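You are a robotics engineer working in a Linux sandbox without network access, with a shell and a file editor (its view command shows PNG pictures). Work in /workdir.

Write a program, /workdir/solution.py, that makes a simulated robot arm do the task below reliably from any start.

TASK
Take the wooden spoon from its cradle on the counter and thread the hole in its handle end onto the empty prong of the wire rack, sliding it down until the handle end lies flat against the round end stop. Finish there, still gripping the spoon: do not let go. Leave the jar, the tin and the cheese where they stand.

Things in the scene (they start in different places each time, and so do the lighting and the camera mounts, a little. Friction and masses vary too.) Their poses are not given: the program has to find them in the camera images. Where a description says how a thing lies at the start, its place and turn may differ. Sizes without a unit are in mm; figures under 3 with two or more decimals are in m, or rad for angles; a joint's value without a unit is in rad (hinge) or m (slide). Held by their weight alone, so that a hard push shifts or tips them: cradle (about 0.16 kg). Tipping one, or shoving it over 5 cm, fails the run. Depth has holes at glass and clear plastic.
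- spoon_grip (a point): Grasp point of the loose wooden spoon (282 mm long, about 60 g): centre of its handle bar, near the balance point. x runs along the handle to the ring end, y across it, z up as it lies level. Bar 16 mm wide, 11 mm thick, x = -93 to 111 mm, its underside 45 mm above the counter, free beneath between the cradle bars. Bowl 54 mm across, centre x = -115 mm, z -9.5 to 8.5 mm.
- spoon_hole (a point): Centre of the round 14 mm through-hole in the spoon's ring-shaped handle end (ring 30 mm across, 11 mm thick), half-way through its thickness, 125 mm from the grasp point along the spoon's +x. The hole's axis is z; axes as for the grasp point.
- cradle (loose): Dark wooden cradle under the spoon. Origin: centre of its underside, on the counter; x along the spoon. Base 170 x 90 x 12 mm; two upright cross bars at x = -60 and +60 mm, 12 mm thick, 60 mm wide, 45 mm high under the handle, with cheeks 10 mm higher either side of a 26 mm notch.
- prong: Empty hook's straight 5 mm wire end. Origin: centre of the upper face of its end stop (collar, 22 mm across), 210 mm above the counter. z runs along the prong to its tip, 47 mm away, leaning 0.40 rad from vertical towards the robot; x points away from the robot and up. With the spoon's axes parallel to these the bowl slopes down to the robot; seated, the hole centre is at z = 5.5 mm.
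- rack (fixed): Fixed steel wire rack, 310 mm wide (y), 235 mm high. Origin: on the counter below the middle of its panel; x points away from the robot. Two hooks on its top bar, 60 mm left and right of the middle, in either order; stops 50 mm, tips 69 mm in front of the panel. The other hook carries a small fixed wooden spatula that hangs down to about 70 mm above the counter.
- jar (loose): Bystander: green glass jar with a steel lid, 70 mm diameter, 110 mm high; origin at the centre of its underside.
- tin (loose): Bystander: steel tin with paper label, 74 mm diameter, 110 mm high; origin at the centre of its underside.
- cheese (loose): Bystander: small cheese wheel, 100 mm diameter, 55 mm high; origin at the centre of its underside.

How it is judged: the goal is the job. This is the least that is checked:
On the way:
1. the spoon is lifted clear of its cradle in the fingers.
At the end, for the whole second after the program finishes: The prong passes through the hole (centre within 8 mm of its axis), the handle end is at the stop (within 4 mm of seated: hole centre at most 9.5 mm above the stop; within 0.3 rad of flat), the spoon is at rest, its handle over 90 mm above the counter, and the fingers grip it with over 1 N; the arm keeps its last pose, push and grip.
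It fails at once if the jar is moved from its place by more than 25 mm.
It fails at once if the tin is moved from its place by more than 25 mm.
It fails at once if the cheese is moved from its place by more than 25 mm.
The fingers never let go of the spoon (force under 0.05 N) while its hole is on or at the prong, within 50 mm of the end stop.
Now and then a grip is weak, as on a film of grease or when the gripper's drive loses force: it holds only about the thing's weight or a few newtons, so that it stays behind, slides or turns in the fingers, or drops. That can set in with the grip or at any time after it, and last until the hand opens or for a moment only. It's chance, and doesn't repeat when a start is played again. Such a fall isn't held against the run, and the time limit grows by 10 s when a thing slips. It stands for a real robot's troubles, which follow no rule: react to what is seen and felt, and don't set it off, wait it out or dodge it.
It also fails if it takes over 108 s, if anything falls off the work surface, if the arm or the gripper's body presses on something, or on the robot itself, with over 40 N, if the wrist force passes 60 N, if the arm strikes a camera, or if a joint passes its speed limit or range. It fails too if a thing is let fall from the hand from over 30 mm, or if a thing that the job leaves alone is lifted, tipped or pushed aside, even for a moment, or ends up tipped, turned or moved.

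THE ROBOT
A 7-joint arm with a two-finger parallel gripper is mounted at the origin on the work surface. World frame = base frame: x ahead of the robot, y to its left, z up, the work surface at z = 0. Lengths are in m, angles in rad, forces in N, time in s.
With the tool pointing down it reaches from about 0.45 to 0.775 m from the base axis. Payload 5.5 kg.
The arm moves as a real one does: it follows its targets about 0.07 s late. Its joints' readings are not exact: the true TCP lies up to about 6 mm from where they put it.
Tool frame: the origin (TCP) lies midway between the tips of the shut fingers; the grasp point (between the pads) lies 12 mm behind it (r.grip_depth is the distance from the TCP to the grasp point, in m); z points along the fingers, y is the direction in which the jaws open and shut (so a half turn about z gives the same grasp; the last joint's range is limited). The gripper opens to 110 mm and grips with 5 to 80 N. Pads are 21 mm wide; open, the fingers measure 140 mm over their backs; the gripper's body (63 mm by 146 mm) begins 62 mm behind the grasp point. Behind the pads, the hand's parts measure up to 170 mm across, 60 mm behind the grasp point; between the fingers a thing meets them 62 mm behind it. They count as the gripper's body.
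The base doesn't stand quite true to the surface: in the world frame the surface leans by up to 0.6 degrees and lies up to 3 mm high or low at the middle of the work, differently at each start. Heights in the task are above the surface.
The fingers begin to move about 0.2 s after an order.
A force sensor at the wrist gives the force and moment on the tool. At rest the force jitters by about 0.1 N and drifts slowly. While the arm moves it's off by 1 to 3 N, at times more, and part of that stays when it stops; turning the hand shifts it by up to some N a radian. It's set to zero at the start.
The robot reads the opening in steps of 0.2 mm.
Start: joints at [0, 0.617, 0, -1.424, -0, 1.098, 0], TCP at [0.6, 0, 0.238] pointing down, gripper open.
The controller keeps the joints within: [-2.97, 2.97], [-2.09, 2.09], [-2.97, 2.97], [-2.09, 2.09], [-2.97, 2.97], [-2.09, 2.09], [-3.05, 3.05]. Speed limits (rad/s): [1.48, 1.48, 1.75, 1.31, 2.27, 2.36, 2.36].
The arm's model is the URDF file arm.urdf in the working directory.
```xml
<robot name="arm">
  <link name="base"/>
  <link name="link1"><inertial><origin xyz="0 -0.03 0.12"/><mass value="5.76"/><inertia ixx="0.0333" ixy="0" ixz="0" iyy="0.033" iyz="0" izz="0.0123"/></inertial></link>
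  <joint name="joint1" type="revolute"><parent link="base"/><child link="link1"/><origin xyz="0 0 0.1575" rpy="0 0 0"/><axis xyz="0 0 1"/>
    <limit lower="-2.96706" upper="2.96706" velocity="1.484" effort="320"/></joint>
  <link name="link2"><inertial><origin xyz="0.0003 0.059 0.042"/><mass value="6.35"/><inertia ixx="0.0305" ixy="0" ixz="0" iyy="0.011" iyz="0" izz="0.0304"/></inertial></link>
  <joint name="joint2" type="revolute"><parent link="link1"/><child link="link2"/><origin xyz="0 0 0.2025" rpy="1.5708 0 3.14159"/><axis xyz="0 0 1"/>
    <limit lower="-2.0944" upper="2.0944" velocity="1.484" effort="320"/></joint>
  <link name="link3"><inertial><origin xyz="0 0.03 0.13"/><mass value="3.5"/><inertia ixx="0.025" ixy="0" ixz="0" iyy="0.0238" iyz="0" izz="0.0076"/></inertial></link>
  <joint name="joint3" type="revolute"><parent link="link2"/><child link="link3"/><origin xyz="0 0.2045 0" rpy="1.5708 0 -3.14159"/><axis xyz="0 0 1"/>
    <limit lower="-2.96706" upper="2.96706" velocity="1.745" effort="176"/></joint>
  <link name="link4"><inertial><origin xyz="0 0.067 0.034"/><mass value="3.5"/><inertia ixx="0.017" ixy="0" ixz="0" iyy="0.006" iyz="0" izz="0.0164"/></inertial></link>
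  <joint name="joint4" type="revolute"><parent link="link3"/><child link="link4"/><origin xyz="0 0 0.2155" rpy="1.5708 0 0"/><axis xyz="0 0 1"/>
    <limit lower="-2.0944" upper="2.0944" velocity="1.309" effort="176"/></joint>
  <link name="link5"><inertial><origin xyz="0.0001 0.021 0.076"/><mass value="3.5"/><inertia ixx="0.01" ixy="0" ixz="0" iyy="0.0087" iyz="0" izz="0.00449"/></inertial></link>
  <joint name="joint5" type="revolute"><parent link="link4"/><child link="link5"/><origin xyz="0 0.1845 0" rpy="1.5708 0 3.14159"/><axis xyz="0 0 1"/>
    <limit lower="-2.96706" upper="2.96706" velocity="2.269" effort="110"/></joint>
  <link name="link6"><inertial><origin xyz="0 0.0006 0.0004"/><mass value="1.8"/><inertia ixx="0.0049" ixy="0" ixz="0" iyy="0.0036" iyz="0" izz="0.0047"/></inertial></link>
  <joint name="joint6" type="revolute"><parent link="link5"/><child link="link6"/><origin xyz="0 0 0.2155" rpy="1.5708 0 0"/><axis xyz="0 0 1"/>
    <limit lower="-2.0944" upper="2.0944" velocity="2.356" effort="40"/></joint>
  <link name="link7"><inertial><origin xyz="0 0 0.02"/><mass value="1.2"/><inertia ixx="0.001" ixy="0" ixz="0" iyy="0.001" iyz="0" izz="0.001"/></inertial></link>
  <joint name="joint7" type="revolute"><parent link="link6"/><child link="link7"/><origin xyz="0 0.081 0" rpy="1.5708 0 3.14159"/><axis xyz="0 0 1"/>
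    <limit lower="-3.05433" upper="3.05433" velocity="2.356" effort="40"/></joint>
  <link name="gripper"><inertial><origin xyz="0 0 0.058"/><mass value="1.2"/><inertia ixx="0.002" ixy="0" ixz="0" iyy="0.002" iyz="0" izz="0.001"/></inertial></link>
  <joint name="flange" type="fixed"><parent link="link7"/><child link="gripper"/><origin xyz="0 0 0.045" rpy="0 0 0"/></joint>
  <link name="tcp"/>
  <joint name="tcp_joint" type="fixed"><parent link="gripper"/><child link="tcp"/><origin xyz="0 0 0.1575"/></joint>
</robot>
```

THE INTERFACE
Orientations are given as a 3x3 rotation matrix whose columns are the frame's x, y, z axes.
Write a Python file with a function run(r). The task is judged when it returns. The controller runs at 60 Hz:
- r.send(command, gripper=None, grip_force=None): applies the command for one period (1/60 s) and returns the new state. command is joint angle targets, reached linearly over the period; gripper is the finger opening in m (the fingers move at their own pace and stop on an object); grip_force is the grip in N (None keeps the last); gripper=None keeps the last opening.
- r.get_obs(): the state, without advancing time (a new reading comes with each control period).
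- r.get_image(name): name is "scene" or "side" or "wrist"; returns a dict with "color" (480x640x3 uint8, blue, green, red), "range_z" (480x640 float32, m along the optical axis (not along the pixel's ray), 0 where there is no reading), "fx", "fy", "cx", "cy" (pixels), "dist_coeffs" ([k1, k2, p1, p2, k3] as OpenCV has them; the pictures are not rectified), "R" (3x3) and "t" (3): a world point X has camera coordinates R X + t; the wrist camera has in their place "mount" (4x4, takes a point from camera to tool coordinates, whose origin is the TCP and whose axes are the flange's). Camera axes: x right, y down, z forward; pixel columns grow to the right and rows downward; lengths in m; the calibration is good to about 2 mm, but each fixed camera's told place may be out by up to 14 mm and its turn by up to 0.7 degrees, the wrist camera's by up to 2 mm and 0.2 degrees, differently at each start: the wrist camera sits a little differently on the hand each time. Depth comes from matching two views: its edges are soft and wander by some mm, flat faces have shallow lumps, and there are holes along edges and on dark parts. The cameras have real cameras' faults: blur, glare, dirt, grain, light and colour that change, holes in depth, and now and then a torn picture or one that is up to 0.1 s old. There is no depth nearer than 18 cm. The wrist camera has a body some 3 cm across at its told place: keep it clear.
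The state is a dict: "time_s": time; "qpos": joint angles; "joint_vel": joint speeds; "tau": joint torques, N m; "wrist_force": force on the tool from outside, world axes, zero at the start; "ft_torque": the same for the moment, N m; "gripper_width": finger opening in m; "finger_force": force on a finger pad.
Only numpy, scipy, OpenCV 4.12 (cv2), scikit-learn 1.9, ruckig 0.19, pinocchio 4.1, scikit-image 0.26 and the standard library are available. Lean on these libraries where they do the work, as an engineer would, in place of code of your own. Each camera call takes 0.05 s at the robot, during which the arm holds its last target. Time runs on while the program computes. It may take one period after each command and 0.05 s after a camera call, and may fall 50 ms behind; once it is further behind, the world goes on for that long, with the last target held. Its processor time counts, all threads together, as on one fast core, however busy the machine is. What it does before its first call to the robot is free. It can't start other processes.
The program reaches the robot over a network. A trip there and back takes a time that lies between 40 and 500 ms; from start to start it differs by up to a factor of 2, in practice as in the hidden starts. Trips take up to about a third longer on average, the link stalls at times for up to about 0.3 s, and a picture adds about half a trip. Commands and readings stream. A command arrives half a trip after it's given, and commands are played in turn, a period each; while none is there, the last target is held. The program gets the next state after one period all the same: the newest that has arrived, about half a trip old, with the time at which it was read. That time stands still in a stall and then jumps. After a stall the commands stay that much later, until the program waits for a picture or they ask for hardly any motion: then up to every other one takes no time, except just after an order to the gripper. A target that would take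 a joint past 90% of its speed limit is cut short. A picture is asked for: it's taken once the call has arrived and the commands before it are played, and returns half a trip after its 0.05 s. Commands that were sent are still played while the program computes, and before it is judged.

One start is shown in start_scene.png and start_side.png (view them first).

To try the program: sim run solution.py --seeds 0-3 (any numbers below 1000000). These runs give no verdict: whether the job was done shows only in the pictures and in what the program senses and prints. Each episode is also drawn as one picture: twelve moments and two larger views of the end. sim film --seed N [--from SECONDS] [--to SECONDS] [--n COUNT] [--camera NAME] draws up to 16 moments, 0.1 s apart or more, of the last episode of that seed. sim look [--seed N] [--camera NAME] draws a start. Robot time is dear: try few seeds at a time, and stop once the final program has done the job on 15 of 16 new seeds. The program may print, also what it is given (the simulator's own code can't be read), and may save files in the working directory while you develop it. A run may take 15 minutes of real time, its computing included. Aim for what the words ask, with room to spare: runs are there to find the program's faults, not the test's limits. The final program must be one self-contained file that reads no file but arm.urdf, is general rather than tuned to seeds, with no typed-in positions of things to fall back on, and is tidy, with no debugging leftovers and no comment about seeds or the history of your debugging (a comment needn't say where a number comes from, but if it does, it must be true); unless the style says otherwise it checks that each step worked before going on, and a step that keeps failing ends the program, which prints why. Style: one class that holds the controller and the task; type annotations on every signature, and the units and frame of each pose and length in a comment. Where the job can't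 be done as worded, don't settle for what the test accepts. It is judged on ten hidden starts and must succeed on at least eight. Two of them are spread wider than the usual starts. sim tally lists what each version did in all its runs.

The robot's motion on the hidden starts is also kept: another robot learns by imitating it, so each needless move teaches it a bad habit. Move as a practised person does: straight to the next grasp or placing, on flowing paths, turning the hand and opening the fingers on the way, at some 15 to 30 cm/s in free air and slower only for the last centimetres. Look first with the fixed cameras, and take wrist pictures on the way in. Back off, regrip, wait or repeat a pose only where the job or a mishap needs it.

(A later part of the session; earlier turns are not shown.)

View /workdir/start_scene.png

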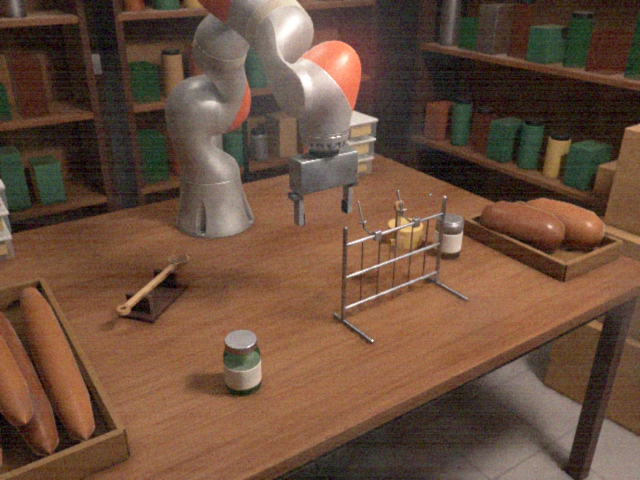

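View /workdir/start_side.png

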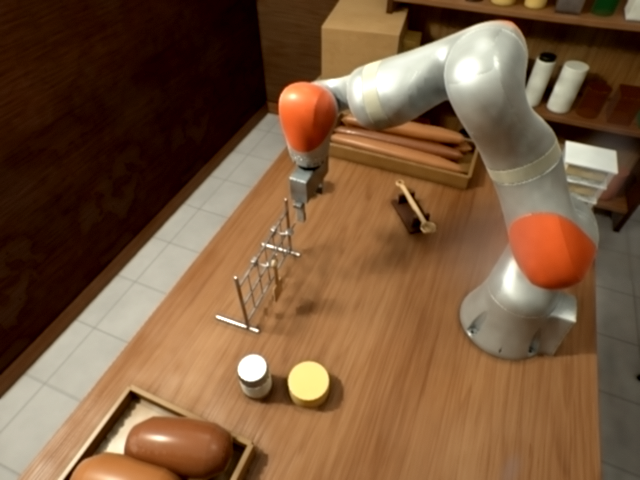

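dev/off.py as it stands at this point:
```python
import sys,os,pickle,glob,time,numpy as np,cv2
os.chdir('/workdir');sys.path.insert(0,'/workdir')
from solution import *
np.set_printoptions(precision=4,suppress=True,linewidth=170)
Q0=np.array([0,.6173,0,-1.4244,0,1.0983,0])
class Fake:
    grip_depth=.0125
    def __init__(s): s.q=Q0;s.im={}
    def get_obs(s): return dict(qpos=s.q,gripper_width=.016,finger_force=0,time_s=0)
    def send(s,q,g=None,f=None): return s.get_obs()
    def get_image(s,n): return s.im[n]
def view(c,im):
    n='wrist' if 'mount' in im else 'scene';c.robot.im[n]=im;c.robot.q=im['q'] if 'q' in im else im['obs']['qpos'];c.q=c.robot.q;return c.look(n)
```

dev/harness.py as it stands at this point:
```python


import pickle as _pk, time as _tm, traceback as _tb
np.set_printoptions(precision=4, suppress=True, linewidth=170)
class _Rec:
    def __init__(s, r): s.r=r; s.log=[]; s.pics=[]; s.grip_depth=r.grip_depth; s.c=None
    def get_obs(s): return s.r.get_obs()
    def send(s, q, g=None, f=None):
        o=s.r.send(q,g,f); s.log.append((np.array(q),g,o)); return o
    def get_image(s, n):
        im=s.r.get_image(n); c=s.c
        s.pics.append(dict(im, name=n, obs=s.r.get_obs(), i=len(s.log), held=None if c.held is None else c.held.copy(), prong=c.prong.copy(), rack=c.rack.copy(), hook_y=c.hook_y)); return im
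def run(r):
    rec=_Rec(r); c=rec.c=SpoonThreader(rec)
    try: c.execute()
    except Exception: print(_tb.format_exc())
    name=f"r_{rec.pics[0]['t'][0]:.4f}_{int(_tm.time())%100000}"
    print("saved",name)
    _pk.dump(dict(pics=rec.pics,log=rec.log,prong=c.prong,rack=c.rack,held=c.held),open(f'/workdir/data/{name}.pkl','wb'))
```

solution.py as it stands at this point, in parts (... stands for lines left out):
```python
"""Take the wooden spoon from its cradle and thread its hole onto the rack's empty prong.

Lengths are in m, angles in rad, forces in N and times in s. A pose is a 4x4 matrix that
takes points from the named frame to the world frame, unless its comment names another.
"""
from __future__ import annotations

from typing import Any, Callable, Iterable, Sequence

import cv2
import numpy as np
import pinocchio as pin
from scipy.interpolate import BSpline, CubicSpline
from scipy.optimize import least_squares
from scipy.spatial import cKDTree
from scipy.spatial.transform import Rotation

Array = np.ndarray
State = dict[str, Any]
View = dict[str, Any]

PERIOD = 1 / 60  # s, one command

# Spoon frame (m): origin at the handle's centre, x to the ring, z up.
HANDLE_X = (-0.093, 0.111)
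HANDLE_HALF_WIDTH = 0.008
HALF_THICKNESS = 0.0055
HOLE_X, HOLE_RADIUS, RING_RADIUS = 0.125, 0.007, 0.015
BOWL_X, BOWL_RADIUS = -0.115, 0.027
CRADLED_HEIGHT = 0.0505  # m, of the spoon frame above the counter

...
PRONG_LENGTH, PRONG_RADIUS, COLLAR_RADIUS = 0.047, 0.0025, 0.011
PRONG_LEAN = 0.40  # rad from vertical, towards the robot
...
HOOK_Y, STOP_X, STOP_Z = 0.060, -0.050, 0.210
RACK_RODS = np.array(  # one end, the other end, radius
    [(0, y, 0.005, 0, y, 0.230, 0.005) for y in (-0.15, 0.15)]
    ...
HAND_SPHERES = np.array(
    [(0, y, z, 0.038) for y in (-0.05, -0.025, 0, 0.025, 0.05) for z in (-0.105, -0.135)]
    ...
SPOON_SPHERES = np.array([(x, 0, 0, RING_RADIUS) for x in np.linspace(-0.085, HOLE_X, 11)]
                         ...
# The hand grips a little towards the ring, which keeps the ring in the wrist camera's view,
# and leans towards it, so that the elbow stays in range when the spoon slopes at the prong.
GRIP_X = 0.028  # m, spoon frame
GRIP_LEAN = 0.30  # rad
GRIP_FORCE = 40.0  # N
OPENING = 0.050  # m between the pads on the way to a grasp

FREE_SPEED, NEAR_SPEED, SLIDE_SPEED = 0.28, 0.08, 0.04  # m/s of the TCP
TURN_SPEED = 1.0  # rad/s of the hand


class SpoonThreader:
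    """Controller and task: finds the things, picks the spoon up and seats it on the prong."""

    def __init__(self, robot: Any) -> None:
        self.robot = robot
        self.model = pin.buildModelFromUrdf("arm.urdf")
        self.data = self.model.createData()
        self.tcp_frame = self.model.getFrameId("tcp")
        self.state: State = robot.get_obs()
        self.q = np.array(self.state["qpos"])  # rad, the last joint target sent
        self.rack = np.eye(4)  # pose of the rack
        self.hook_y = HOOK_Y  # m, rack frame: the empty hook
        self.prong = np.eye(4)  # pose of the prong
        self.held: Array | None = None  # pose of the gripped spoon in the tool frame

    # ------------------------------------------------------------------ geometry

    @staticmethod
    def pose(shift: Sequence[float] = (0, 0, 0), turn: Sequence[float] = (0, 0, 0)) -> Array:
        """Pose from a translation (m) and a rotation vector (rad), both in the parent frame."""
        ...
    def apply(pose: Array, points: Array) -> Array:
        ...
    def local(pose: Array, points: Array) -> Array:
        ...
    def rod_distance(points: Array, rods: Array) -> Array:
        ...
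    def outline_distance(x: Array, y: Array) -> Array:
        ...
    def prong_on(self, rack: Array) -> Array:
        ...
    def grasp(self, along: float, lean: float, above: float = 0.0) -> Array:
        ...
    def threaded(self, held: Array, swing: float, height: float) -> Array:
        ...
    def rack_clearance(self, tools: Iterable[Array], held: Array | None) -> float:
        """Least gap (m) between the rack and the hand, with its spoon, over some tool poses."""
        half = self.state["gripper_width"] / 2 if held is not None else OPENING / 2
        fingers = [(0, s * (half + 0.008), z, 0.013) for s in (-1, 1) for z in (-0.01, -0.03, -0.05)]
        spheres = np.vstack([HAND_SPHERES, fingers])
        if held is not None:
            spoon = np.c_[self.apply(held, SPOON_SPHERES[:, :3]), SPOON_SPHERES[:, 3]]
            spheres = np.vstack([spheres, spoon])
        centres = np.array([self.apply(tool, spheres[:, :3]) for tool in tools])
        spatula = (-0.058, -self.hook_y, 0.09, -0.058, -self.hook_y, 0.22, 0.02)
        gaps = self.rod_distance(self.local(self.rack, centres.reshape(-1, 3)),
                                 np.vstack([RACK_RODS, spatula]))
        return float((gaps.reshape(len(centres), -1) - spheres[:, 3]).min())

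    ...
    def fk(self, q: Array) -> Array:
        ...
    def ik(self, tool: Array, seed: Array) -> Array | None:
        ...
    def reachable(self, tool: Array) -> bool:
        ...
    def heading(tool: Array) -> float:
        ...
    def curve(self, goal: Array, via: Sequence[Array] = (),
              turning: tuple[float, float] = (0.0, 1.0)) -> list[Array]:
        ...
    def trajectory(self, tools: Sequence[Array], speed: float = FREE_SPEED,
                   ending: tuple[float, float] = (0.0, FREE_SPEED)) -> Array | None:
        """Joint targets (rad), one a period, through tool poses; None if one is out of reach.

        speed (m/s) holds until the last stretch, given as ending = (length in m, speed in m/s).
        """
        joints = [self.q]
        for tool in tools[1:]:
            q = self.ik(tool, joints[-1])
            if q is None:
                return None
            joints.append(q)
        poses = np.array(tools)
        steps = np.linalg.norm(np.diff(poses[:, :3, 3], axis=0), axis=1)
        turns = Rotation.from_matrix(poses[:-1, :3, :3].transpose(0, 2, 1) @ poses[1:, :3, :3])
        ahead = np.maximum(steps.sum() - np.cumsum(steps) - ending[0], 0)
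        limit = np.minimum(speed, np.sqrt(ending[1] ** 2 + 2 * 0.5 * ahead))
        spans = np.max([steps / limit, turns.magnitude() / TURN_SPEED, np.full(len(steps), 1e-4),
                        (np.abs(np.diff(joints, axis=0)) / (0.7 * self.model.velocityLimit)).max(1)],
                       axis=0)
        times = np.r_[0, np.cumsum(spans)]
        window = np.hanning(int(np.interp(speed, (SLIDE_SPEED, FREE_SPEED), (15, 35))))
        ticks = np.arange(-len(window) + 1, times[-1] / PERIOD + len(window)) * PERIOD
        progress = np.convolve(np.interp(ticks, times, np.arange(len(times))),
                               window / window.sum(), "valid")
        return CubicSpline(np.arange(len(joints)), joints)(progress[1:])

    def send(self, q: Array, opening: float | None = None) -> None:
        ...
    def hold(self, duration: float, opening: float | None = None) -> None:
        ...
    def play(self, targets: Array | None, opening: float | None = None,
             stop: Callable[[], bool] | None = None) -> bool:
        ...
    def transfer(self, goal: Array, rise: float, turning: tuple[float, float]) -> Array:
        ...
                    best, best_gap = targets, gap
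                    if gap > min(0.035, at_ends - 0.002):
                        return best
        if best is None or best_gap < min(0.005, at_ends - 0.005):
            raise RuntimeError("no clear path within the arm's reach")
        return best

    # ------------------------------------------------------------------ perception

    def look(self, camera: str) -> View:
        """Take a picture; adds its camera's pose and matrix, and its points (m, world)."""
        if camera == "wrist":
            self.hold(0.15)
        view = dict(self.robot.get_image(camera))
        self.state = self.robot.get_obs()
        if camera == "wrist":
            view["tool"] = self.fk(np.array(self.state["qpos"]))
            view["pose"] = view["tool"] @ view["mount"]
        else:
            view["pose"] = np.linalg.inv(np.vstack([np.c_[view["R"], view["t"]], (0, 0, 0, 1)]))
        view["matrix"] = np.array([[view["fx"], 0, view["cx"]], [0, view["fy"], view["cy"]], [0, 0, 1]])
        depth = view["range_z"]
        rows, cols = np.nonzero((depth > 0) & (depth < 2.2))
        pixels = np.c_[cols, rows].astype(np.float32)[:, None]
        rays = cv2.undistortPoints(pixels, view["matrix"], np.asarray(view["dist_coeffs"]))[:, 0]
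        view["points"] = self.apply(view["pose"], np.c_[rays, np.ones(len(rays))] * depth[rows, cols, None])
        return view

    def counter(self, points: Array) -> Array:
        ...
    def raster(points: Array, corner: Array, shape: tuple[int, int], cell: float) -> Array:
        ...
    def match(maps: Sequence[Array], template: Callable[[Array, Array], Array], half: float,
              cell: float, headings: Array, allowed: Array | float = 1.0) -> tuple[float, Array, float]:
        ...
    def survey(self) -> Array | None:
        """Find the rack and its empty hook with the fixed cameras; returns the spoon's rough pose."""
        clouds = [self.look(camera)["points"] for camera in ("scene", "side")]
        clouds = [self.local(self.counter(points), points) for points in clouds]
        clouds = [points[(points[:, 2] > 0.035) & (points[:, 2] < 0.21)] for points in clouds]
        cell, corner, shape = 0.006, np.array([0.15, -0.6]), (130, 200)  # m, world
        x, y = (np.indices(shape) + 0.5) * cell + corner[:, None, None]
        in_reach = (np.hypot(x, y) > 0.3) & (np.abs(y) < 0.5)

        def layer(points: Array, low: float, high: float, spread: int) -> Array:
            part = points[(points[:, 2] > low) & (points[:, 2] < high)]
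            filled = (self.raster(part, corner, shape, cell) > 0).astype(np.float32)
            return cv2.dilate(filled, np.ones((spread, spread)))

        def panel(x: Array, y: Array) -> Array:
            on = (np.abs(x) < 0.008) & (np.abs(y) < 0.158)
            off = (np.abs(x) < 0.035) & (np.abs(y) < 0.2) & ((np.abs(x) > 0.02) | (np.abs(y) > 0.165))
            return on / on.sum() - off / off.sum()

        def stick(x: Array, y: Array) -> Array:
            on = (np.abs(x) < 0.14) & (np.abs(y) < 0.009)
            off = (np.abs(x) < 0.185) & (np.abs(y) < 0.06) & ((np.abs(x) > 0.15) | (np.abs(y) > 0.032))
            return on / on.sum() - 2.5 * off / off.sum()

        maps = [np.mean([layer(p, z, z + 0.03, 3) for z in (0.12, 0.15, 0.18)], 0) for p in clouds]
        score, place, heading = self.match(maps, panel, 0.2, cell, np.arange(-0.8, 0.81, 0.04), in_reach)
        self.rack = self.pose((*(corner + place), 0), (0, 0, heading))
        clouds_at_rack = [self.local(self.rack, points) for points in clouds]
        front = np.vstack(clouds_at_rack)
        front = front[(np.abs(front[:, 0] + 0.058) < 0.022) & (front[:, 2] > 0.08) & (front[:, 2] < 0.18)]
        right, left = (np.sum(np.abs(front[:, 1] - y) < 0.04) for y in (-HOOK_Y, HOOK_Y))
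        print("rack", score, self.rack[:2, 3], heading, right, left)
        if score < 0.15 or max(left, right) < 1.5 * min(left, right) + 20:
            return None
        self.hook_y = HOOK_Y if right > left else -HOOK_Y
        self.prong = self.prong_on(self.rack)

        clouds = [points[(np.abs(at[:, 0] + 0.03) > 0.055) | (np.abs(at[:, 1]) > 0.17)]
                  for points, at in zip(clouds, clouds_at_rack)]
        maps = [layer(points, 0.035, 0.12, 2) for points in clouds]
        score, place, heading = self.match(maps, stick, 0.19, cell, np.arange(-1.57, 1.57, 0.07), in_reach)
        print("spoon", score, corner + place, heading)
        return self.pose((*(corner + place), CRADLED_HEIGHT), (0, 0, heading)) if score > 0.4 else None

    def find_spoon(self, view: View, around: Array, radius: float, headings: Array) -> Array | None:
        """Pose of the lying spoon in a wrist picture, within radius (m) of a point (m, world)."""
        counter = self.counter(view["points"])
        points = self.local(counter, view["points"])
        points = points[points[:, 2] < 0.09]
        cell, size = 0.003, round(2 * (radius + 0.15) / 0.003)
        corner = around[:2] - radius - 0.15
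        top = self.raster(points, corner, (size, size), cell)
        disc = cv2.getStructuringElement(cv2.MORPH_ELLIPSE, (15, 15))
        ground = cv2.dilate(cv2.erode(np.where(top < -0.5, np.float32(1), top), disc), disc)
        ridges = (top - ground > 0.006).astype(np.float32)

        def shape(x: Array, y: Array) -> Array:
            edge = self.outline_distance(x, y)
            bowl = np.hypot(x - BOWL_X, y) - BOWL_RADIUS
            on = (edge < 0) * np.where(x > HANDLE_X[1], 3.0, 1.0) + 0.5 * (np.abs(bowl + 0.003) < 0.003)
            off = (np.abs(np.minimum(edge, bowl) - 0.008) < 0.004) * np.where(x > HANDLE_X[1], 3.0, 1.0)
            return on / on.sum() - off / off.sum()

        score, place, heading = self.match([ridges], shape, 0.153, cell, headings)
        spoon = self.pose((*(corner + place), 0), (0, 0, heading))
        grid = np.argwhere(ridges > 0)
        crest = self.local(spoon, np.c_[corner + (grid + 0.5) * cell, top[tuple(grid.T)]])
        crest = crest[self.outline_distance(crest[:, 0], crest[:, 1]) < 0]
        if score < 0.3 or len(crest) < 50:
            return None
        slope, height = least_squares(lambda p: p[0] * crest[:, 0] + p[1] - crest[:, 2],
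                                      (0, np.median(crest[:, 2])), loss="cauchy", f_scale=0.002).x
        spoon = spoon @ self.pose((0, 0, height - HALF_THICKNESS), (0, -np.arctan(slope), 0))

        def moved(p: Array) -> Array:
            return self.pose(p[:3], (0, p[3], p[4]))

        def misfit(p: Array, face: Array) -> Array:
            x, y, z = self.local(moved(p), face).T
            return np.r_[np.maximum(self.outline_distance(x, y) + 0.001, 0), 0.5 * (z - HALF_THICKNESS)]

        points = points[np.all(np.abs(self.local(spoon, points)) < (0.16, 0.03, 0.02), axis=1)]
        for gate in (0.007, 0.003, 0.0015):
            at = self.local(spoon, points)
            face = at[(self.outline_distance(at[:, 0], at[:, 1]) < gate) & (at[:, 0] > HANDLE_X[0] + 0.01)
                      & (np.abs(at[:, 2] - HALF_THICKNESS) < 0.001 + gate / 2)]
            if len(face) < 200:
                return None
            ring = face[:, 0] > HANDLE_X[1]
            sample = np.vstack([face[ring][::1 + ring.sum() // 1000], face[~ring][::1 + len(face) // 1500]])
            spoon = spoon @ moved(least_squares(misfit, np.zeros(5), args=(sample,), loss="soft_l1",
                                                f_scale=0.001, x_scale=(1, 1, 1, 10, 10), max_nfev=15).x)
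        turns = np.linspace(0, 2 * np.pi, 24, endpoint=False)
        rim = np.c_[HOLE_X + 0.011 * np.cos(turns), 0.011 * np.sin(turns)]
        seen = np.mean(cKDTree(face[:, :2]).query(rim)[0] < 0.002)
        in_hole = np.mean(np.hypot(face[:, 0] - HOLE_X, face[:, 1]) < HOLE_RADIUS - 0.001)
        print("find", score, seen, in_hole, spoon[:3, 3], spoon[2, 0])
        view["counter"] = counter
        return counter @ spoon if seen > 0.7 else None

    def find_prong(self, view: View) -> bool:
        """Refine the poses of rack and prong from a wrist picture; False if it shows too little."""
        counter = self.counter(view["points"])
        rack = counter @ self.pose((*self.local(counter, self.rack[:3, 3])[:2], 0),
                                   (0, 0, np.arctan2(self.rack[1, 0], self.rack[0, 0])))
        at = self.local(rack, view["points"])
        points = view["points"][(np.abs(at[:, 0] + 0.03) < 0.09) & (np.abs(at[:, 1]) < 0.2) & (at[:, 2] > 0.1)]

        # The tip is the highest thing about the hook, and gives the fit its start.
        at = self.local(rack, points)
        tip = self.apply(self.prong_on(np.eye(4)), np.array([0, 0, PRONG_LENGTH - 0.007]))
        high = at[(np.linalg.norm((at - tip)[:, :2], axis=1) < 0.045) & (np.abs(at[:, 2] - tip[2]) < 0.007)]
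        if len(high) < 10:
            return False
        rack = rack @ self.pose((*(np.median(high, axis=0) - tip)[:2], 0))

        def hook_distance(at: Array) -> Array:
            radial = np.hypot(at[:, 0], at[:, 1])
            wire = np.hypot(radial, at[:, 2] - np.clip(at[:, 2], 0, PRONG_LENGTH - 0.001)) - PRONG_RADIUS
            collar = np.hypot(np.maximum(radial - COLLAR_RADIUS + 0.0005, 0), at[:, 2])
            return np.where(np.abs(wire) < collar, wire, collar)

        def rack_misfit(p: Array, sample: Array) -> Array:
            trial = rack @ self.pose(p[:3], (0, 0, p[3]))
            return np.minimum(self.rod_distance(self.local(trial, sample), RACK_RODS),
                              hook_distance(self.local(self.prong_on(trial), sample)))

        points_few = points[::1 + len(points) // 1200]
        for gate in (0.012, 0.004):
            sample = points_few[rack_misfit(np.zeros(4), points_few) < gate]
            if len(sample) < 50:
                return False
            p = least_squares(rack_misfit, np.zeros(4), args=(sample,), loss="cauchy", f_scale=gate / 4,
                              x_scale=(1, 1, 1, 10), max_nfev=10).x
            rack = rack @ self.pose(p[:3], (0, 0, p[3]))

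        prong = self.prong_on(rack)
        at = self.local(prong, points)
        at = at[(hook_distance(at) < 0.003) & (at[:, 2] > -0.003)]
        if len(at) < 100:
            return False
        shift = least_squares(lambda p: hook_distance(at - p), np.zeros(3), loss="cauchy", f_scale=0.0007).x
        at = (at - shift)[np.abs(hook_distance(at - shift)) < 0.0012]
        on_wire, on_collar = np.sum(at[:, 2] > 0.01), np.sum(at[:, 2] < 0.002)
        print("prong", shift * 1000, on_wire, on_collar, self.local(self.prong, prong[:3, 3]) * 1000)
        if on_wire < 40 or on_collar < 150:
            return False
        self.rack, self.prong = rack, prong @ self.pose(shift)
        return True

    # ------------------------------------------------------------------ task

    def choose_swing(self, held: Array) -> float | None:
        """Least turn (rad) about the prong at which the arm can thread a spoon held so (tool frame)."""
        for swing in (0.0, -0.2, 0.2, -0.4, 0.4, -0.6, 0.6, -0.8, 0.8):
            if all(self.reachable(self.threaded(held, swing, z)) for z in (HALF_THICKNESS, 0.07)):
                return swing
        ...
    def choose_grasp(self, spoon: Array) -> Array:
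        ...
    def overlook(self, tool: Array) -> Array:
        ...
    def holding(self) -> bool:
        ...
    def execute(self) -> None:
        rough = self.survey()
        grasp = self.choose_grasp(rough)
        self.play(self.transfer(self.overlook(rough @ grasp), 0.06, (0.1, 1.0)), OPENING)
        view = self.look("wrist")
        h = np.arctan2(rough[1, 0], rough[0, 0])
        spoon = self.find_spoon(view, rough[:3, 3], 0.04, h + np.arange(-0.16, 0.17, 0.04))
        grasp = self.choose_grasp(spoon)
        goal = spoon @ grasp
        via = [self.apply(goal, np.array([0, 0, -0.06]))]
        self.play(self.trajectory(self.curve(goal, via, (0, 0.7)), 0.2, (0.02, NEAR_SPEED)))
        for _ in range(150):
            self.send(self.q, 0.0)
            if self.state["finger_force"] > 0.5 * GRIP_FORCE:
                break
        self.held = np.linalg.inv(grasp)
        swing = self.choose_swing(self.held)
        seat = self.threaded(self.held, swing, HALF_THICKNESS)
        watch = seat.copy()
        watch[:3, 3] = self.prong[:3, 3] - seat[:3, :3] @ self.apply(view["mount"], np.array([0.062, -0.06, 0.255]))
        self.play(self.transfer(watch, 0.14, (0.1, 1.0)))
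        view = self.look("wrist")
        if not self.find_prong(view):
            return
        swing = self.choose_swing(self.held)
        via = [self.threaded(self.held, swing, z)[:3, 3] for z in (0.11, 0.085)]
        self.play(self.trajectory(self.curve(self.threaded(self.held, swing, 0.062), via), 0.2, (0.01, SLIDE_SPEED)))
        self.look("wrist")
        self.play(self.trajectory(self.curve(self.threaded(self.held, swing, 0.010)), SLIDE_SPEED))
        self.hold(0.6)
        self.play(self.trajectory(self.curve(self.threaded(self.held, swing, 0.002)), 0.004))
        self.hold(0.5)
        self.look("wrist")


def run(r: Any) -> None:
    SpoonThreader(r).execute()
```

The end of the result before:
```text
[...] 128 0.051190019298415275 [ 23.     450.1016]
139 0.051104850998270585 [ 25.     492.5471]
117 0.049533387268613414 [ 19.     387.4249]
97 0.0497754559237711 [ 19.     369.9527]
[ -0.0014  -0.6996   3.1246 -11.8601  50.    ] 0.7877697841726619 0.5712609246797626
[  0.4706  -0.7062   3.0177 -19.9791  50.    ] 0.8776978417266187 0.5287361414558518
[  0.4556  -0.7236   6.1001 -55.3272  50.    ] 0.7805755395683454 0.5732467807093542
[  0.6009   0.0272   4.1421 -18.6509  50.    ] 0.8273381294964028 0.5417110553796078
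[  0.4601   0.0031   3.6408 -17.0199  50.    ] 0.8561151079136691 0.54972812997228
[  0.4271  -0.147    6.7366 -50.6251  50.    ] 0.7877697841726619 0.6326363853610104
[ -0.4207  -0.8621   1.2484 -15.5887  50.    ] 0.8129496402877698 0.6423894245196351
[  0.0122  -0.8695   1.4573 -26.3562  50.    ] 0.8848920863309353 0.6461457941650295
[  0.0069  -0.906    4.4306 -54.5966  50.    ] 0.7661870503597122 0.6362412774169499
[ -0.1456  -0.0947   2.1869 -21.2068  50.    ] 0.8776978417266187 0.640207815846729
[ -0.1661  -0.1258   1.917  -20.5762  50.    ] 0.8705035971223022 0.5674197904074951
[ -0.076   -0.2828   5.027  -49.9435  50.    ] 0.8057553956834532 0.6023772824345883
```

```bash
cd /workdir; python - <<'E'
s=open('solution.py').read()
def sub(a,b,new):
    global s
    i=s.index(a);j=s.index(b,i);s=s[:i]+new+s[j:]
def rep(a,b):
    global s
    assert s.count(a)==1,a
    s=s.replace(a,b)

rep('''PERIOD = 1 / 60  # s, one command
''','''PERIOD = 1 / 60  # s, one command
GIVE_UP_TIME = 103.0  # s
STEREO_BASE = 0.052  # m, fitted to the width of the shadows in the wrist camera's depth
''')
rep('''FREE_SPEED, NEAR_SPEED, SLIDE_SPEED = 0.28, 0.08, 0.04  # m/s of the TCP
''','''FREE_SPEED, NEAR_SPEED, SLIDE_SPEED = 0.28, 0.07, 0.04  # m/s of the TCP
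ACCELERATION = 0.7  # m/s^2 of the TCP, in bends and when slowing for a last stretch
''')
rep('''        self.held: Array | None = None  # pose of the gripped spoon in the tool frame
''','''        self.held: Array | None = None  # pose of the gripped spoon in the tool frame
        self.picked_at = np.eye(4)  # tool pose of the last grasp
        self.table = np.eye(4)  # pose of the counter's plane in the last wrist picture
        self.mount = np.eye(4)  # pose of the wrist camera in the tool frame
        self.clutter = np.zeros((0, 3))  # m, world: points on the things that stand on the counter
        self.force = np.zeros(3)  # N, world axes: the wrist force, smoothed
''')
rep('''        half = self.state["gripper_width"] / 2 if held is not None else OPENING / 2
''','''        half = self.state["gripper_width"] / 2
''')
rep('''        limit = np.minimum(speed, np.sqrt(ending[1] ** 2 + 2 * 0.5 * ahead))
        spans = np.max([steps / limit, turns.magnitude() / TURN_SPEED, np.full(len(steps), 1e-4),
                        (np.abs(np.diff(joints, axis=0)) / (0.7 * self.model.velocityLimit)).max(1)],
                       axis=0)
''','''        limit = np.minimum(speed, np.sqrt(ending[1] ** 2 + 2 * ACCELERATION * ahead))
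        bends = np.r_[np.linalg.norm(np.diff(poses[:, :3, 3], 2, axis=0), axis=1), 0] + 1e-8
        spans = np.max([steps / limit, np.sqrt(bends / ACCELERATION), turns.magnitude() / TURN_SPEED,
                        (np.abs(np.diff(joints, axis=0)) / (0.6 * self.model.velocityLimit)).max(1)],
                       axis=0)
''')
sub('    def send(','    # ------------------------------------------------------------------ perception','''    def transfer(self, goal: Array, rise: float) -> Array | None:
        """Joint targets (rad) of the lowest arc to a tool pose that stays clear of the rack.

        The arc sets off upwards by rise (m) or more. None if there is no such arc.
        """
        now = self.fk(self.q)
        start, end = now[:3, 3], goal[:3, 3]
        at_ends = self.rack_clearance([now, goal], self.held)
        best, best_gap = None, min(0.005, at_ends - 0.005)
        for extra, inwards in product((0.0, 0.03, 0.06, 0.10, 0.15), (0.0, 0.06)):
            middle = 0.35 * start + 0.65 * end
            middle[:2] *= 1 - inwards / np.hypot(*middle[:2])
            middle[2] = max(start[2] + rise, end[2]) + extra
            via = [start + (0, 0, share * (rise + extra)) for share in (0.4, 1.0)]
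            tools = self.curve(goal, [*via, middle], (0.1 if rise else 0.0, 1.0))
            gap = self.rack_clearance(tools, self.held)
            if gap > best_gap and (targets := self.trajectory(tools)) is not None:
                best, best_gap = targets, gap
                if gap > min(0.035, at_ends - 0.002):
                    break
        return best

    def send(self, q: Array, opening: float | None = None) -> None:
        """Command the joint angles q (rad) and, if given, the fingers' opening (m)."""
        self.q = q
        self.state = self.robot.send(q, opening, None if opening is None else GRIP_FORCE)
        self.force += 0.25 * (self.state["wrist_force"] - self.force)
        if self.state["time_s"] > GIVE_UP_TIME:
            raise RuntimeError("the time is up")

    def play(self, targets: Array | None, stop: Callable[[], bool] | None = None,
             opening: float | None = None, lead: float = 0.0) -> bool:
        """Send joint targets (rad); brake along them and return False as soon as stop holds.

        The fingers are ordered to the opening (m) for the last lead seconds.
        """
        if targets is None:
            raise RuntimeError("there is no clear path within the arm's reach")
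        for index, q in enumerate(targets):
            rest = targets[index:]
            self.send(q, opening if len(rest) * PERIOD <= lead else None)
            if stop is not None and stop():
                count = int(np.clip(np.abs(rest[:2] - q).max() / PERIOD / 0.04, 1, 18))
                for tick in np.cumsum(np.linspace(1, 0, count + 1)[1:]):
                    self.send(np.array([np.interp(tick, np.arange(len(rest)), c) for c in rest.T]))
                return False
        return True

    def hold(self, duration: float, until: Callable[[], bool] | None = None) -> None:
        """Stay in place for a duration (s), or until a condition holds."""
        for _ in range(round(duration / PERIOD)):
            self.send(self.q)
            if until is not None and until():
                return

    def settle(self) -> None:
        """Wait until the readings, which come late, show the arm at rest at its target."""
        self.hold(1.2, lambda: np.abs(self.state["qpos"] - self.q).max() < 3e-4)
        self.hold(0.12)

    def gripping(self) -> bool:
        """Whether the fingers press firmly on something as wide as the handle."""
        return (abs(self.state["gripper_width"] - 2 * HANDLE_HALF_WIDTH) < 0.003
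                and self.state["finger_force"] > 0.4 * GRIP_FORCE)

    def empty(self) -> bool:
        """Whether the fingers have shut on nothing."""
        return self.state["gripper_width"] < HALF_THICKNESS

    def bumped(self) -> bool:
        """Whether the wrist feels more than moving in free air explains."""
        return np.linalg.norm(self.force) > 14.0

''')
rep("from typing import","from itertools import product\nfrom typing import")
rep('''            view["tool"] = self.fk(np.array(self.state["qpos"]))
            view["pose"] = view["tool"] @ view["mount"]
''','''            self.mount = view["mount"]
            view["pose"] = self.fk(self.q) @ self.mount
''')
rep('''        return view

    def counter''','''        return view

    def counter''')
rep('''        cell, corner, shape = 0.006''','''        self.clutter = np.vstack(clouds)
        cell, corner, shape = 0.006''')
rep('''        print("rack", score, self.rack[:2, 3], heading, right, left)
''','')
rep('''        print("spoon", score, corner + place, heading)
''','')
rep('''    def find_spoon(self, view: View, around: Array, radius: float, headings: Array) -> Array | None:
        """Pose of the lying spoon in a wrist picture, within radius (m) of a point (m, world)."""
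        counter = self.counter(view["points"])
        points = self.local(counter, view["points"])
        points = points[points[:, 2] < 0.09]
''','''    def spot_spoon(self, view: View, around: Array, radius: float, headings: Array) -> Array | None:
        """Rough pose of the lying spoon in a wrist picture, within radius (m) of a point (m, world)."""
        self.table = self.counter(view["points"])
        points = self.local(self.table, view["points"])
        points = points[points[:, 2] < 0.09]
''')
sub('''        ridges = (top''','''        def shape(''','''        grid = np.argwhere(top - ground > 0.006)
        crest = np.c_[corner + (grid + 0.5) * cell, top[tuple(grid.T)]]
        off_rack = self.rod_distance(self.local(self.rack, crest), RACK_RODS) > 0.008
        ridges = np.zeros_like(top)
        ridges[tuple(grid[off_rack].T)] = 1

''')
sub('''        grid = np.argwhere(ridges > 0)''','''        crest = crest[self.outline''','''        crest = self.local(spoon, crest[off_rack])
''')
rep('''        spoon = spoon @ self.pose((0, 0, height - HALF_THICKNESS), (0, -np.arctan(slope), 0))

        def moved''','''        return self.table @ spoon @ self.pose((0, 0, height - HALF_THICKNESS), (0, -np.arctan(slope), 0))

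    def fit_spoon(self, view: View, spoon: Array) -> Array | None:
        """Refine a rough pose of the spoon on its upper face; None unless its ring is seen."""
        def moved''')
rep('''        points = points[np.all(np.abs(self.local(spoon, points)) < (0.16, 0.03, 0.02), axis=1)]
''','''        points = view["points"]
        points = points[np.all(np.abs(self.local(spoon, points)) < (0.16, 0.03, 0.02), axis=1)
                        & (self.local(self.table, points)[:, 2] > 0.005)]
''')
sub('''        in_hole = np.mean''','''    def find_prong''','''        in_hole = np.sum(np.hypot(face[:, 0] - HOLE_X, face[:, 1]) < HOLE_RADIUS - 0.0015)
        return spoon if seen > 0.7 and in_hole < 0.06 * ring.sum() else None

    def find_held(self, view: View) -> Array | None:
        """Pose of the gripped spoon in the tool frame, from its outline; None if its ring isn't seen.

        The spoon is too near for depth and leaves a gap in it. Each row of the gap ends at
        the spoon's right edge and begins at its stereo shadow, which widens as it comes nearer.
        """
        rows, middle = np.arange(2, 280, 2), round(view["cx"])
        depth = view["range_z"][rows]
        right = middle + (depth[:, middle:] > 0).argmax(1)
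        left = middle - (depth[:, middle::-1] > 0).argmax(1)
        parallax = view["fx"] * STEREO_BASE
        left = left - parallax / np.maximum(depth[np.arange(len(rows)), left], 0.18)
        turns = np.linspace(0, np.pi - 0.56, 20)
        side = np.r_[np.c_[HOLE_X + RING_RADIUS * np.cos(turns), RING_RADIUS * np.sin(turns)],
                     np.c_[np.linspace(HANDLE_X[1], 0.01, 12), np.full(12, HANDLE_HALF_WIDTH)]]
        edges = np.vstack([np.c_[side * (1, sign), np.full(len(side), z)]
                           for sign in (-1, 1) for z in (-HALF_THICKNESS, HALF_THICKNESS)])
        pads = self.pose((0, 0, -self.robot.grip_depth))

        def moved(p: Array) -> Array:
            return pads @ self.pose(turn=(0, p[3], 0)) @ np.linalg.inv(pads) @ self.held @ self.pose(p[:3])

        def project(p: Array) -> tuple[Array, Array, Array]:
            at = self.local(self.mount, self.apply(moved(p), edges))
            pixels = cv2.projectPoints(at, np.zeros(3), np.zeros(3), view["matrix"], view["dist_coeffs"])[0]
            return pixels[:, 0, 0].reshape(4, -1), pixels[:, 0, 1].reshape(4, -1), at[:, 2].reshape(4, -1)

        def misfit(p: Array) -> Array:
            u, v, z = project(p)
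            rights = np.max([np.interp(rows, v[k], u[k]) for k in (0, 1)], 0)
            lefts = np.min([np.interp(rows, v[k], u[k] - parallax / z[k]) for k in (2, 3)], 0)
            return np.r_[rights - right + 0.5, lefts - left - 0.5]

        def starts() -> Iterable[Array]:
            yield np.zeros(4)
            grid = [np.array([x, 0, 0, turn]) for x, turn in
                    product(np.arange(-0.03, 0.011, 0.004), np.arange(-0.4, 0.21, 0.05))]
            yield from sorted(grid, key=lambda p: np.minimum(np.abs(misfit(p)), 15).sum())[:2]

        for start in starts():
            fit = least_squares(misfit, start, loss="cauchy", f_scale=1.5, x_scale=(1, 1, 1, 10), max_nfev=30)
            good_right, good_left = (np.abs(fit.fun) < 3).reshape(2, -1)
            ring_rows = project(fit.x)[1][1, [0, len(turns) - 1]]
            ring, bar = (rows > ring_rows[0]) & (rows < ring_rows[1]), rows > ring_rows[1]
            if min(ring.sum(), bar.sum()) > 15 and min(
                    good_right[ring].mean(), good_right[bar].mean(), good_left[bar].mean()) > 0.45:
                return moved(fit.x)
        return None

''')
rep('''        print("prong", shift * 1000, on_wire, on_collar, self.local(self.prong, prong[:3, 3]) * 1000)
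''','')
sub('''    # ------------------------------------------------------------------ task''','''def run(''','''    # ------------------------------------------------------------------ choices

    def choose_swing(self, held: Array) -> float | None:
        """Least turn (rad) about the prong at which the arm can thread a spoon held so (tool frame)."""
        for swing in (0.0, -0.2, 0.2, -0.4, 0.4, -0.6, 0.6, -0.8, 0.8, -1.0, 1.0):
            tools = [self.threaded(held, swing, z) for z in (HALF_THICKNESS, 0.08)]
            if all(map(self.reachable, tools)) and self.rack_clearance(tools, None) > 0.006:
                return swing
        return None

    def obstructed(self, tool: Array, points: Array) -> bool:
        """Whether the open hand at a tool pose would meet the counter or some points (m, world)."""
        tips = np.array(list(product((-0.0105, 0.0105), (-OPENING / 2, OPENING / 2), (0,))))
        if self.local(self.table, self.apply(tool, tips))[:, 2].min() < 0.0025:
            return True
        at = self.local(tool, points)
        fingers = (np.abs(at[:, 0]) < 0.013) & (np.abs(np.abs(at[:, 1]) - 0.028) < 0.015) & (at[:, 2] < 0.002)
        body = np.linalg.norm(at[at[:, 2] < -0.06, None] - HAND_SPHERES[:, :3], axis=2) < HAND_SPHERES[:, 3]
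        return fingers.sum() + body.any(1).sum() > 10

    def choose_grasp(self, spoon: Array, points: Array | None = None) -> Array | None:
        """Tool pose in the spoon frame that suits both the prong and a pick at the spoon's pose.

        points (m, world), if given, are what the hand has to keep clear of.
        """
        best, best_cost = None, np.inf
        for along, lean in product(GRIP_X + np.array([0, -0.008, 0.012, 0.027, 0.042, 0.057]),
                                   GRIP_LEAN + np.array([0, 0.07, -0.1, 0.14, -0.2, -0.3])):
            cost = 10 * abs(along - GRIP_X) + abs(lean - GRIP_LEAN)
            if cost >= best_cost:
                continue
            grasps = (self.grasp(along, lean, above) for above in (0, 0.004, 0.007, 0.009, 0.0105, 0.012))
            grasp = next((g for g in grasps if points is None or not self.obstructed(spoon @ g, points)), None)
            if grasp is None:
                continue
            tools = [spoon @ grasp, self.overlook(spoon @ grasp)]
            gap = self.rack_clearance(tools, None)
            if gap < 0 or not all(map(self.reachable, tools)):
                continue
            if (swing := self.choose_swing(np.linalg.inv(grasp))) is not None:
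                cost += abs(swing) + 40 * max(0.02 - gap, 0)
                if cost < best_cost:
                    best, best_cost = grasp, cost
        return best

    def choose_free_place(self) -> Array:
        """Pose for the spoon lying on bare counter near the hand, where it can be gripped again."""
        spacing = cKDTree(self.clutter).query(self.clutter, 8)[0][:, -1]
        things = cKDTree(self.clutter[spacing < 0.012, :2])
        here = self.fk(self.q)[:3, 3]
        axis = np.c_[np.linspace(-0.2, 0.17, 12), np.zeros((12, 2))]
        places = [self.table @ self.pose((x, y, 0.007), (0, 0, np.arctan2(y, x) + turn)) for x, y, turn in
                  product(np.arange(0.3, 0.6, 0.03), np.arange(-0.39, 0.4, 0.03), (0, -0.6, 0.6, -1.2, 1.2))]
        for spoon in sorted(places, key=lambda p: np.linalg.norm(p[:2, 3] - here[:2])):
            tool = spoon @ self.grasp(GRIP_X, GRIP_LEAN)
            tools = [tool, self.overlook(tool), self.pose(0.2 * spoon[:3, 2] - 0.08 * spoon[:3, 0]) @ tool]
            if (things.query(self.apply(spoon, axis)[:, :2])[0].min() > 0.085
                    and self.rack_clearance(tools, None) > 0.04 and all(map(self.reachable, tools))):
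                return spoon
        raise RuntimeError("there is no free place to lay the spoon down")

    def overlook(self, tool: Array) -> Array:
        """Tool pose on the way in to a grasp pose, from which the wrist camera has depth on the spoon."""
        return tool @ self.pose((-0.02, 0, -0.14))

    # ------------------------------------------------------------------ task

    def move_empty(self, goal: Array, opening: float) -> None:
        """Bring the empty hand to a tool pose, setting the fingers' opening (m) once it is clear."""
        now = self.fk(self.q)
        if np.abs(goal - now).max() < 0.005:
            return
        hemmed_in = now[2, 3] < 0.12 or self.rack_clearance([now], None) < 0.06
        targets = self.transfer(goal, 0.05 if hemmed_in else 0.0)
        lead = 0.0 if targets is None else 0.6 * len(targets) * PERIOD
        if not self.play(targets, self.bumped, opening, lead):
            raise RuntimeError("the hand ran into something")

    def sight(self, rough: Array) -> tuple[Array, Array] | None:
        """Go in over a rough pose of the spoon; returns its exact pose and a grasp (spoon frame)."""
        radius, turns = 0.04, np.arange(-0.2, 0.21, 0.05)
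        for _ in range(3):
            if (grasp := self.choose_grasp(rough)) is None:
                rough = rough @ self.pose(turn=(0, 0, np.pi))
                continue
            self.move_empty(self.overlook(rough @ grasp), OPENING)
            view = self.look("wrist")
            found = self.spot_spoon(view, rough[:3, 3], radius, np.arctan2(rough[1, 0], rough[0, 0]) + turns)
            spoon = None if found is None else self.fit_spoon(view, found)
            if spoon is None:
                found = self.spot_spoon(view, rough[:3, 3], 0.12, np.arange(-np.pi, np.pi, 0.07))
            elif spoon[:3, 0] @ rough[:3, 0] > 0.8:
                points = view["points"][::2]
                near = np.linalg.norm(points - spoon[:3, 3], axis=1) < 0.25
                grasp = self.choose_grasp(spoon, points[near & (self.local(self.table, points)[:, 2] > 0.007)])
                if grasp is None:
                    raise RuntimeError("the spoon lies where the hand cannot get at it")
                return spoon, grasp
            rough = rough if found is None else found
        return None

    def search(self) -> tuple[Array, Array]:
        """Look for a spoon that isn't where it should be; returns its pose and a grasp (spoon frame)."""
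        here, source = self.fk(np.array(self.state["qpos"]))[:2, 3], self.picked_at[:2, 3]
        for place in (here, source, (here + source) / 2, here + (0, 0.2), here - (0.15, 0), here + (0.15, 0)):
            outwards, reach = np.arctan2(place[1], place[0]), np.clip(np.linalg.norm(place) - 0.02, 0.43, 0.7)
            tool = self.pose(turn=(0, 0, outwards)) @ self.pose((reach, 0, 0.33), (0, np.pi, 0))
            self.move_empty(tool, 0.11)
            rough = self.spot_spoon(self.look("wrist"), place, 0.18, np.arange(-np.pi, np.pi, 0.07))
            if rough is not None and (found := self.sight(rough)) is not None:
                return found
        raise RuntimeError("the spoon is nowhere to be seen")

    def pick(self, spoon: Array, grasp: Array) -> bool:
        """Grip the spoon at its pose with a grasp (spoon frame); True if the grip is firm."""
        self.picked_at = spoon @ grasp
        via = [self.apply(self.picked_at, np.array([0, 0, z])) for z in (-0.08, -0.04)]
        targets = self.trajectory(self.curve(self.picked_at, via, (0, 0.6)), 0.22, (0.015, NEAR_SPEED))
        if self.play(targets, self.bumped, 0.0, 0.2):
            self.hold(1.6, lambda: self.gripping() or self.empty())
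        if self.gripping():
            self.held = np.linalg.inv(grasp)
        else:
            self.release()
        return self.held is not None

    def release(self) -> None:
        """Open the fingers where the hand is."""
        self.send(self.q, OPENING)
        self.hold(1.5, lambda: self.state["gripper_width"] > OPENING - 0.01)
        self.held = None

    def hole_shift(self, before: Array, after: Array) -> Array:
        """How far (m, spoon frame) the hole moves between two poses of the spoon in the tool frame."""
        hole = np.array([HOLE_X, 0, 0])
        return self.local(before, self.apply(after, hole)) - hole

    def check_grip(self, view: View) -> bool:
        """Update the spoon's pose in the hand from a wrist picture; False if it needs a new grip."""
        seen = self.find_held(view)
        if seen is not None:
            shift = self.hole_shift(self.held, seen)
            if np.all(np.abs(shift) < (0.002, 0.004, 0.004)):
                self.held = self.held @ self.pose((0, shift[1], 0))
                return True
        if (again := self.find_held(self.look("wrist"))) is None:
            return False
        if seen is None and (seen := self.find_held(self.look("wrist"))) is None:
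            return False
        self.held = again
        at_rest = np.all(np.abs(self.hole_shift(seen, again)) < (0.001, 0.001, 0.0015))
        return at_rest and -again[2, 2] > np.cos(0.6) and self.choose_swing(again) is not None

    def carry(self, attempt: int) -> bool:
        """Bring the spoon to where the wrist camera sees the prong beside it; False if the grip fails."""
        tool = self.threaded(self.held, self.choose_swing(self.held) or 0.0, HALF_THICKNESS)
        stop_seen_at = np.array([0.062 + 0.015 * attempt, -0.06, 0.255])  # m, camera frame
        tool[:3, 3] = self.prong[:3, 3] - tool[:3, :3] @ self.apply(self.mount, stop_seen_at)
        targets = self.transfer(tool, np.clip(0.19 - self.fk(self.q)[2, 3], 0, 0.14))
        return self.play(targets, lambda: not self.gripping())

    def thread(self) -> str:
        """Slide the ring down the prong to the stop; returns "seated", "blocked" or "loose"."""
        swing, unloaded = self.choose_swing(self.held), np.array(self.state["wrist_force"])
        if swing is None:
            return "loose"

        def hole(held: Array) -> Array:
            spoon = self.fk(np.array(self.state["qpos"])) @ held
            return self.local(self.prong, self.apply(spoon, np.array([HOLE_X, 0, 0])))

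        def blocked() -> bool:
            return 0.015 < hole(self.held)[2] < 0.055 and np.linalg.norm(self.force - unloaded) > 3.0

        via = [self.threaded(self.held, swing, z)[:3, 3] for z in (0.10, 0.075, 0.05)]
        outcome = "loose"
        for push in (0.001, 0.0025, 0.004, 0.0055):  # m past the seat as seen
            tools = self.curve(self.threaded(self.held, swing, HALF_THICKNESS - push), via, (0, 0.5))
            targets = self.trajectory(tools, 0.22 if via else SLIDE_SPEED, (0.055, SLIDE_SPEED))
            via = []
            if not self.play(targets, lambda: blocked() or not self.gripping()):
                outcome = "blocked"
                break
            self.settle()
            if (self.force - unloaded) @ self.prong[:3, 2] > 1.0:
                view = self.look("wrist")
                seen = self.find_held(view)
                seen = self.find_held(self.look("wrist")) if seen is None else seen
                on_stop = seen is not None and np.all(np.abs(hole(seen) - (0, 0, HALF_THICKNESS)) < 0.006)
                if on_stop and self.gripping() and (self.state["wrist_force"] - unloaded) @ self.prong[:3, 2] > 0.6:
                    return "seated"
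                outcome = "blocked"
                break
        now = self.fk(self.q)
        height = self.local(self.prong, self.apply(now @ self.held, np.array([HOLE_X, 0, 0])))[2]
        clear = self.pose(max(0.085 - height, 0.01) * self.prong[:3, 2]) @ now
        self.play(self.trajectory(self.curve(clear), 0.1))
        return outcome

    def hang(self) -> bool:
        """Carry the gripped spoon to the prong and seat it; False if it needs a new grip first."""
        unseen = 0
        for attempt in range(4):
            if not self.carry(attempt % 3):
                self.settle()
                if not self.gripping():
                    return False
                continue
            view = self.look("wrist")
            if not self.gripping() or not self.check_grip(view):
                return False
            if not self.find_prong(view):
                if (unseen := unseen + 1) == 3:
                    raise RuntimeError("the wrist camera does not find the prong")
                continue
            outcome = self.thread()
            if outcome == "seated":
                return True
            print(f"Threading stopped: the spoon was {outcome}.")
            if outcome == "loose" or not self.gripping():
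                return False
        return False

    def lay_down(self) -> Array | None:
        """Put a slipping spoon down and let go; returns its rough pose, or None if it fell."""
        grasp = self.grasp(GRIP_X, GRIP_LEAN)
        if not self.empty():
            here = self.fk(self.q)[:3, 3]
            if np.linalg.norm((here - self.picked_at[:3, 3])[:2]) < 0.06 and here[2] < 0.25:
                spoon, tool = self.picked_at @ np.linalg.inv(grasp), self.picked_at
                via = [tool[:3, 3] + (0, 0, 0.5 * (here[2] - tool[2, 3]))]
            else:
                # Coming in forwards lets a dangling bowl trail and the spoon flatten out.
                spoon = self.choose_free_place()
                tool = spoon @ self.grasp(GRIP_X, GRIP_LEAN, 0.014)
                above = self.pose(0.2 * spoon[:3, 2] - 0.08 * spoon[:3, 0]) @ tool
                self.play(self.transfer(above, 0.0), self.empty)
                via = [tool[:3, 3] + 0.06 * spoon[:3, 2] - 0.05 * spoon[:3, 0]]
            if not self.empty():
                targets = self.trajectory(self.curve(tool, via), 0.15, (0.03, NEAR_SPEED))
                self.play(targets, lambda: self.empty() or self.bumped())
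            if not self.empty():
                self.release()
                return spoon
        self.held = None
        return None

    def execute(self) -> None:
        """Do the task; raises RuntimeError with the reason if a step keeps failing."""
        rough = next((pose for _ in range(3) if (pose := self.survey()) is not None), None)
        if rough is None:
            raise RuntimeError("the fixed cameras do not find the rack, its empty hook and the spoon")
        self.picked_at = rough @ self.grasp(GRIP_X, GRIP_LEAN)
        for _ in range(5):
            rough, grasp = (rough is not None and self.sight(rough)) or self.search()
            if not self.pick(rough, grasp):
                print("The fingers did not get a firm grip; trying again.")
            elif self.hang():
                return
            else:
                print("The spoon fell." if self.empty() else "The spoon needs a new grip.")
                rough = self.lay_down()
        raise RuntimeError("the spoon was not seated in five grips")


''')
s=s[:s.index('def run(')]+'''def run(r: Any) -> None:
    """Entry point: r is the robot's interface."""
    try:
        SpoonThreader(r).execute()
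        print("The spoon is seated on the prong.")
    except RuntimeError as reason:
        print(f"Gave up: {reason}.")
'''
open('solution.py','w').write(s)
E
cat > dev/harness.py <<'E'


import pickle as _pk, time as _tm, traceback as _tb
np.set_printoptions(precision=4, suppress=True, linewidth=170)
INJECT=None
class _Rec:
    def __init__(s, r): s.r=r; s.log=[]; s.pics=[]; s.grip_depth=r.grip_depth; s.c=None
    def get_obs(s): return s.r.get_obs()
    def send(s, q, g=None, f=None):
        if INJECT: q,g,f=INJECT(s,q,g,f)
        o=s.r.send(q,g,f); s.log.append((np.array(q),g,o)); return o
    def get_image(s, n):
        im=s.r.get_image(n); c=s.c
        s.pics.append(dict(im, name=n, obs=s.r.get_obs(), q=c.q.copy(), i=len(s.log), held=None if c.held is None else c.held.copy(), prong=c.prong.copy(), rack=c.rack.copy(), hook_y=c.hook_y)); return im
def _wrap(c,name,fmt=lambda c,a,r:r):
    f=getattr(c,name)
    def g(*a):
        r=f(*a); print(f"{c.state['time_s']:6.2f} {name}", None if r is None else fmt(c,a,r)); return r
    setattr(c,name,g)
def _xyh(T): return np.r_[T[:3,3],np.arctan2(T[1,0],T[0,0]),T[2,0]].round(3)
def run(r):
    rec=_Rec(r); c=rec.c=SpoonThreader(rec)
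    _wrap(c,'survey',lambda c,a,r:(_xyh(r),_xyh(c.rack),c.hook_y))
    _wrap(c,'fit_spoon',lambda c,a,r:_xyh(r))
    _wrap(c,'pick',lambda c,a,r:(r,c.apply(a[1],np.array([0,0,-.0125])).round(4),round(float(-np.arcsin(a[1][0,2])),2)))
    _wrap(c,'find_held',lambda c,a,r:((c.hole_shift(c.held,r)*1000).round(1),round(float((np.linalg.inv(c.held)@r)[2,0]),3)))
    _wrap(c,'find_prong',lambda c,a,r:(r,c.prong[:3,3],c.choose_swing(c.held)))
    _wrap(c,'thread',lambda c,a,r:(r,c.state['wrist_force'].round(1),c.local(c.prong,c.apply(c.fk(c.q)@c.held,np.array([.125,0,0])))[2].round(4)))
    _wrap(c,'lay_down',lambda c,a,r:_xyh(r)); _wrap(c,'search',lambda c,a,r:_xyh(r[0]))
    try: c.execute(); print('DONE')
    except Exception: print(_tb.format_exc())
    name=f"r_{abs(rec.pics[0]['t'][0])*1e5:.0f}_{int(_tm.time())%100000}"
    print("saved",name)
    _pk.dump(dict(pics=rec.pics,log=rec.log,prong=c.prong,rack=c.rack,held=c.held),open(f'/workdir/data/{name}.pkl','wb'))
E
cat > dev/t4.py <<'E'
from off import *
for f in sorted(glob.glob('data/r_*')):
    d=pickle.load(open(f,'rb'));r=Fake();c=SpoonThreader(r);P=d['pics']
    r.im=dict(scene=P[0],side=P[1]);S=c.survey();r.im['wrist']=P[2];c.q=P[2]['obs']['qpos'];c.move_empty=lambda *a:None
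    t=time.process_time();sp,g=c.sight(S);print(g[:3,3],time.process_time()-t)
    for p in P[3:]:
        c.held=p['held'];v=view(c,p);t=time.process_time();h=c.find_held(v);print(c.hole_shift(c.held,h)*1000,time.process_time()-t)
        c.held=p['held']@c.pose((.028,0,0))@c.pose((.012,0,0),(0,.2,0))@c.pose((-.028,0,0));t=time.process_time();h=c.find_held(v);print(' off',None if h is None else c.hole_shift(p['held'],h)*1000,time.process_time()-t)
    c.q=P[3]['obs']['qpos'];t=time.process_time();print(c.choose_free_place()[:3],time.process_time()-t)
E
cd dev; OMP_NUM_THREADS=1 python t4.py
```

```text
Traceback (most recent call last):
  File "/workdir/dev/t4.py", line 5, in <module>
    t=time.process_time();sp,g=c.sight(S);print(g[:3,3],time.process_time()-t)
                               ~~~~~~~^^^
  File "/workdir/solution.py", line 668, in sight
    view = self.look("wrist")
  File "/workdir/solution.py", line 322, in look
    self.hold(0.15)
    ~~~~~~~~~^^^^^^
  File "/workdir/solution.py", line 295, in hold
    self.send(self.q)
    ~~~~~~~~~^^^^^^^^
  File "/workdir/solution.py", line 270, in send
    self.force += 0.25 * (self.state["wrist_force"] - self.force)
                          ~~~~~~~~~~^^^^^^^^^^^^^^^
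KeyError: 'wrist_force'
```

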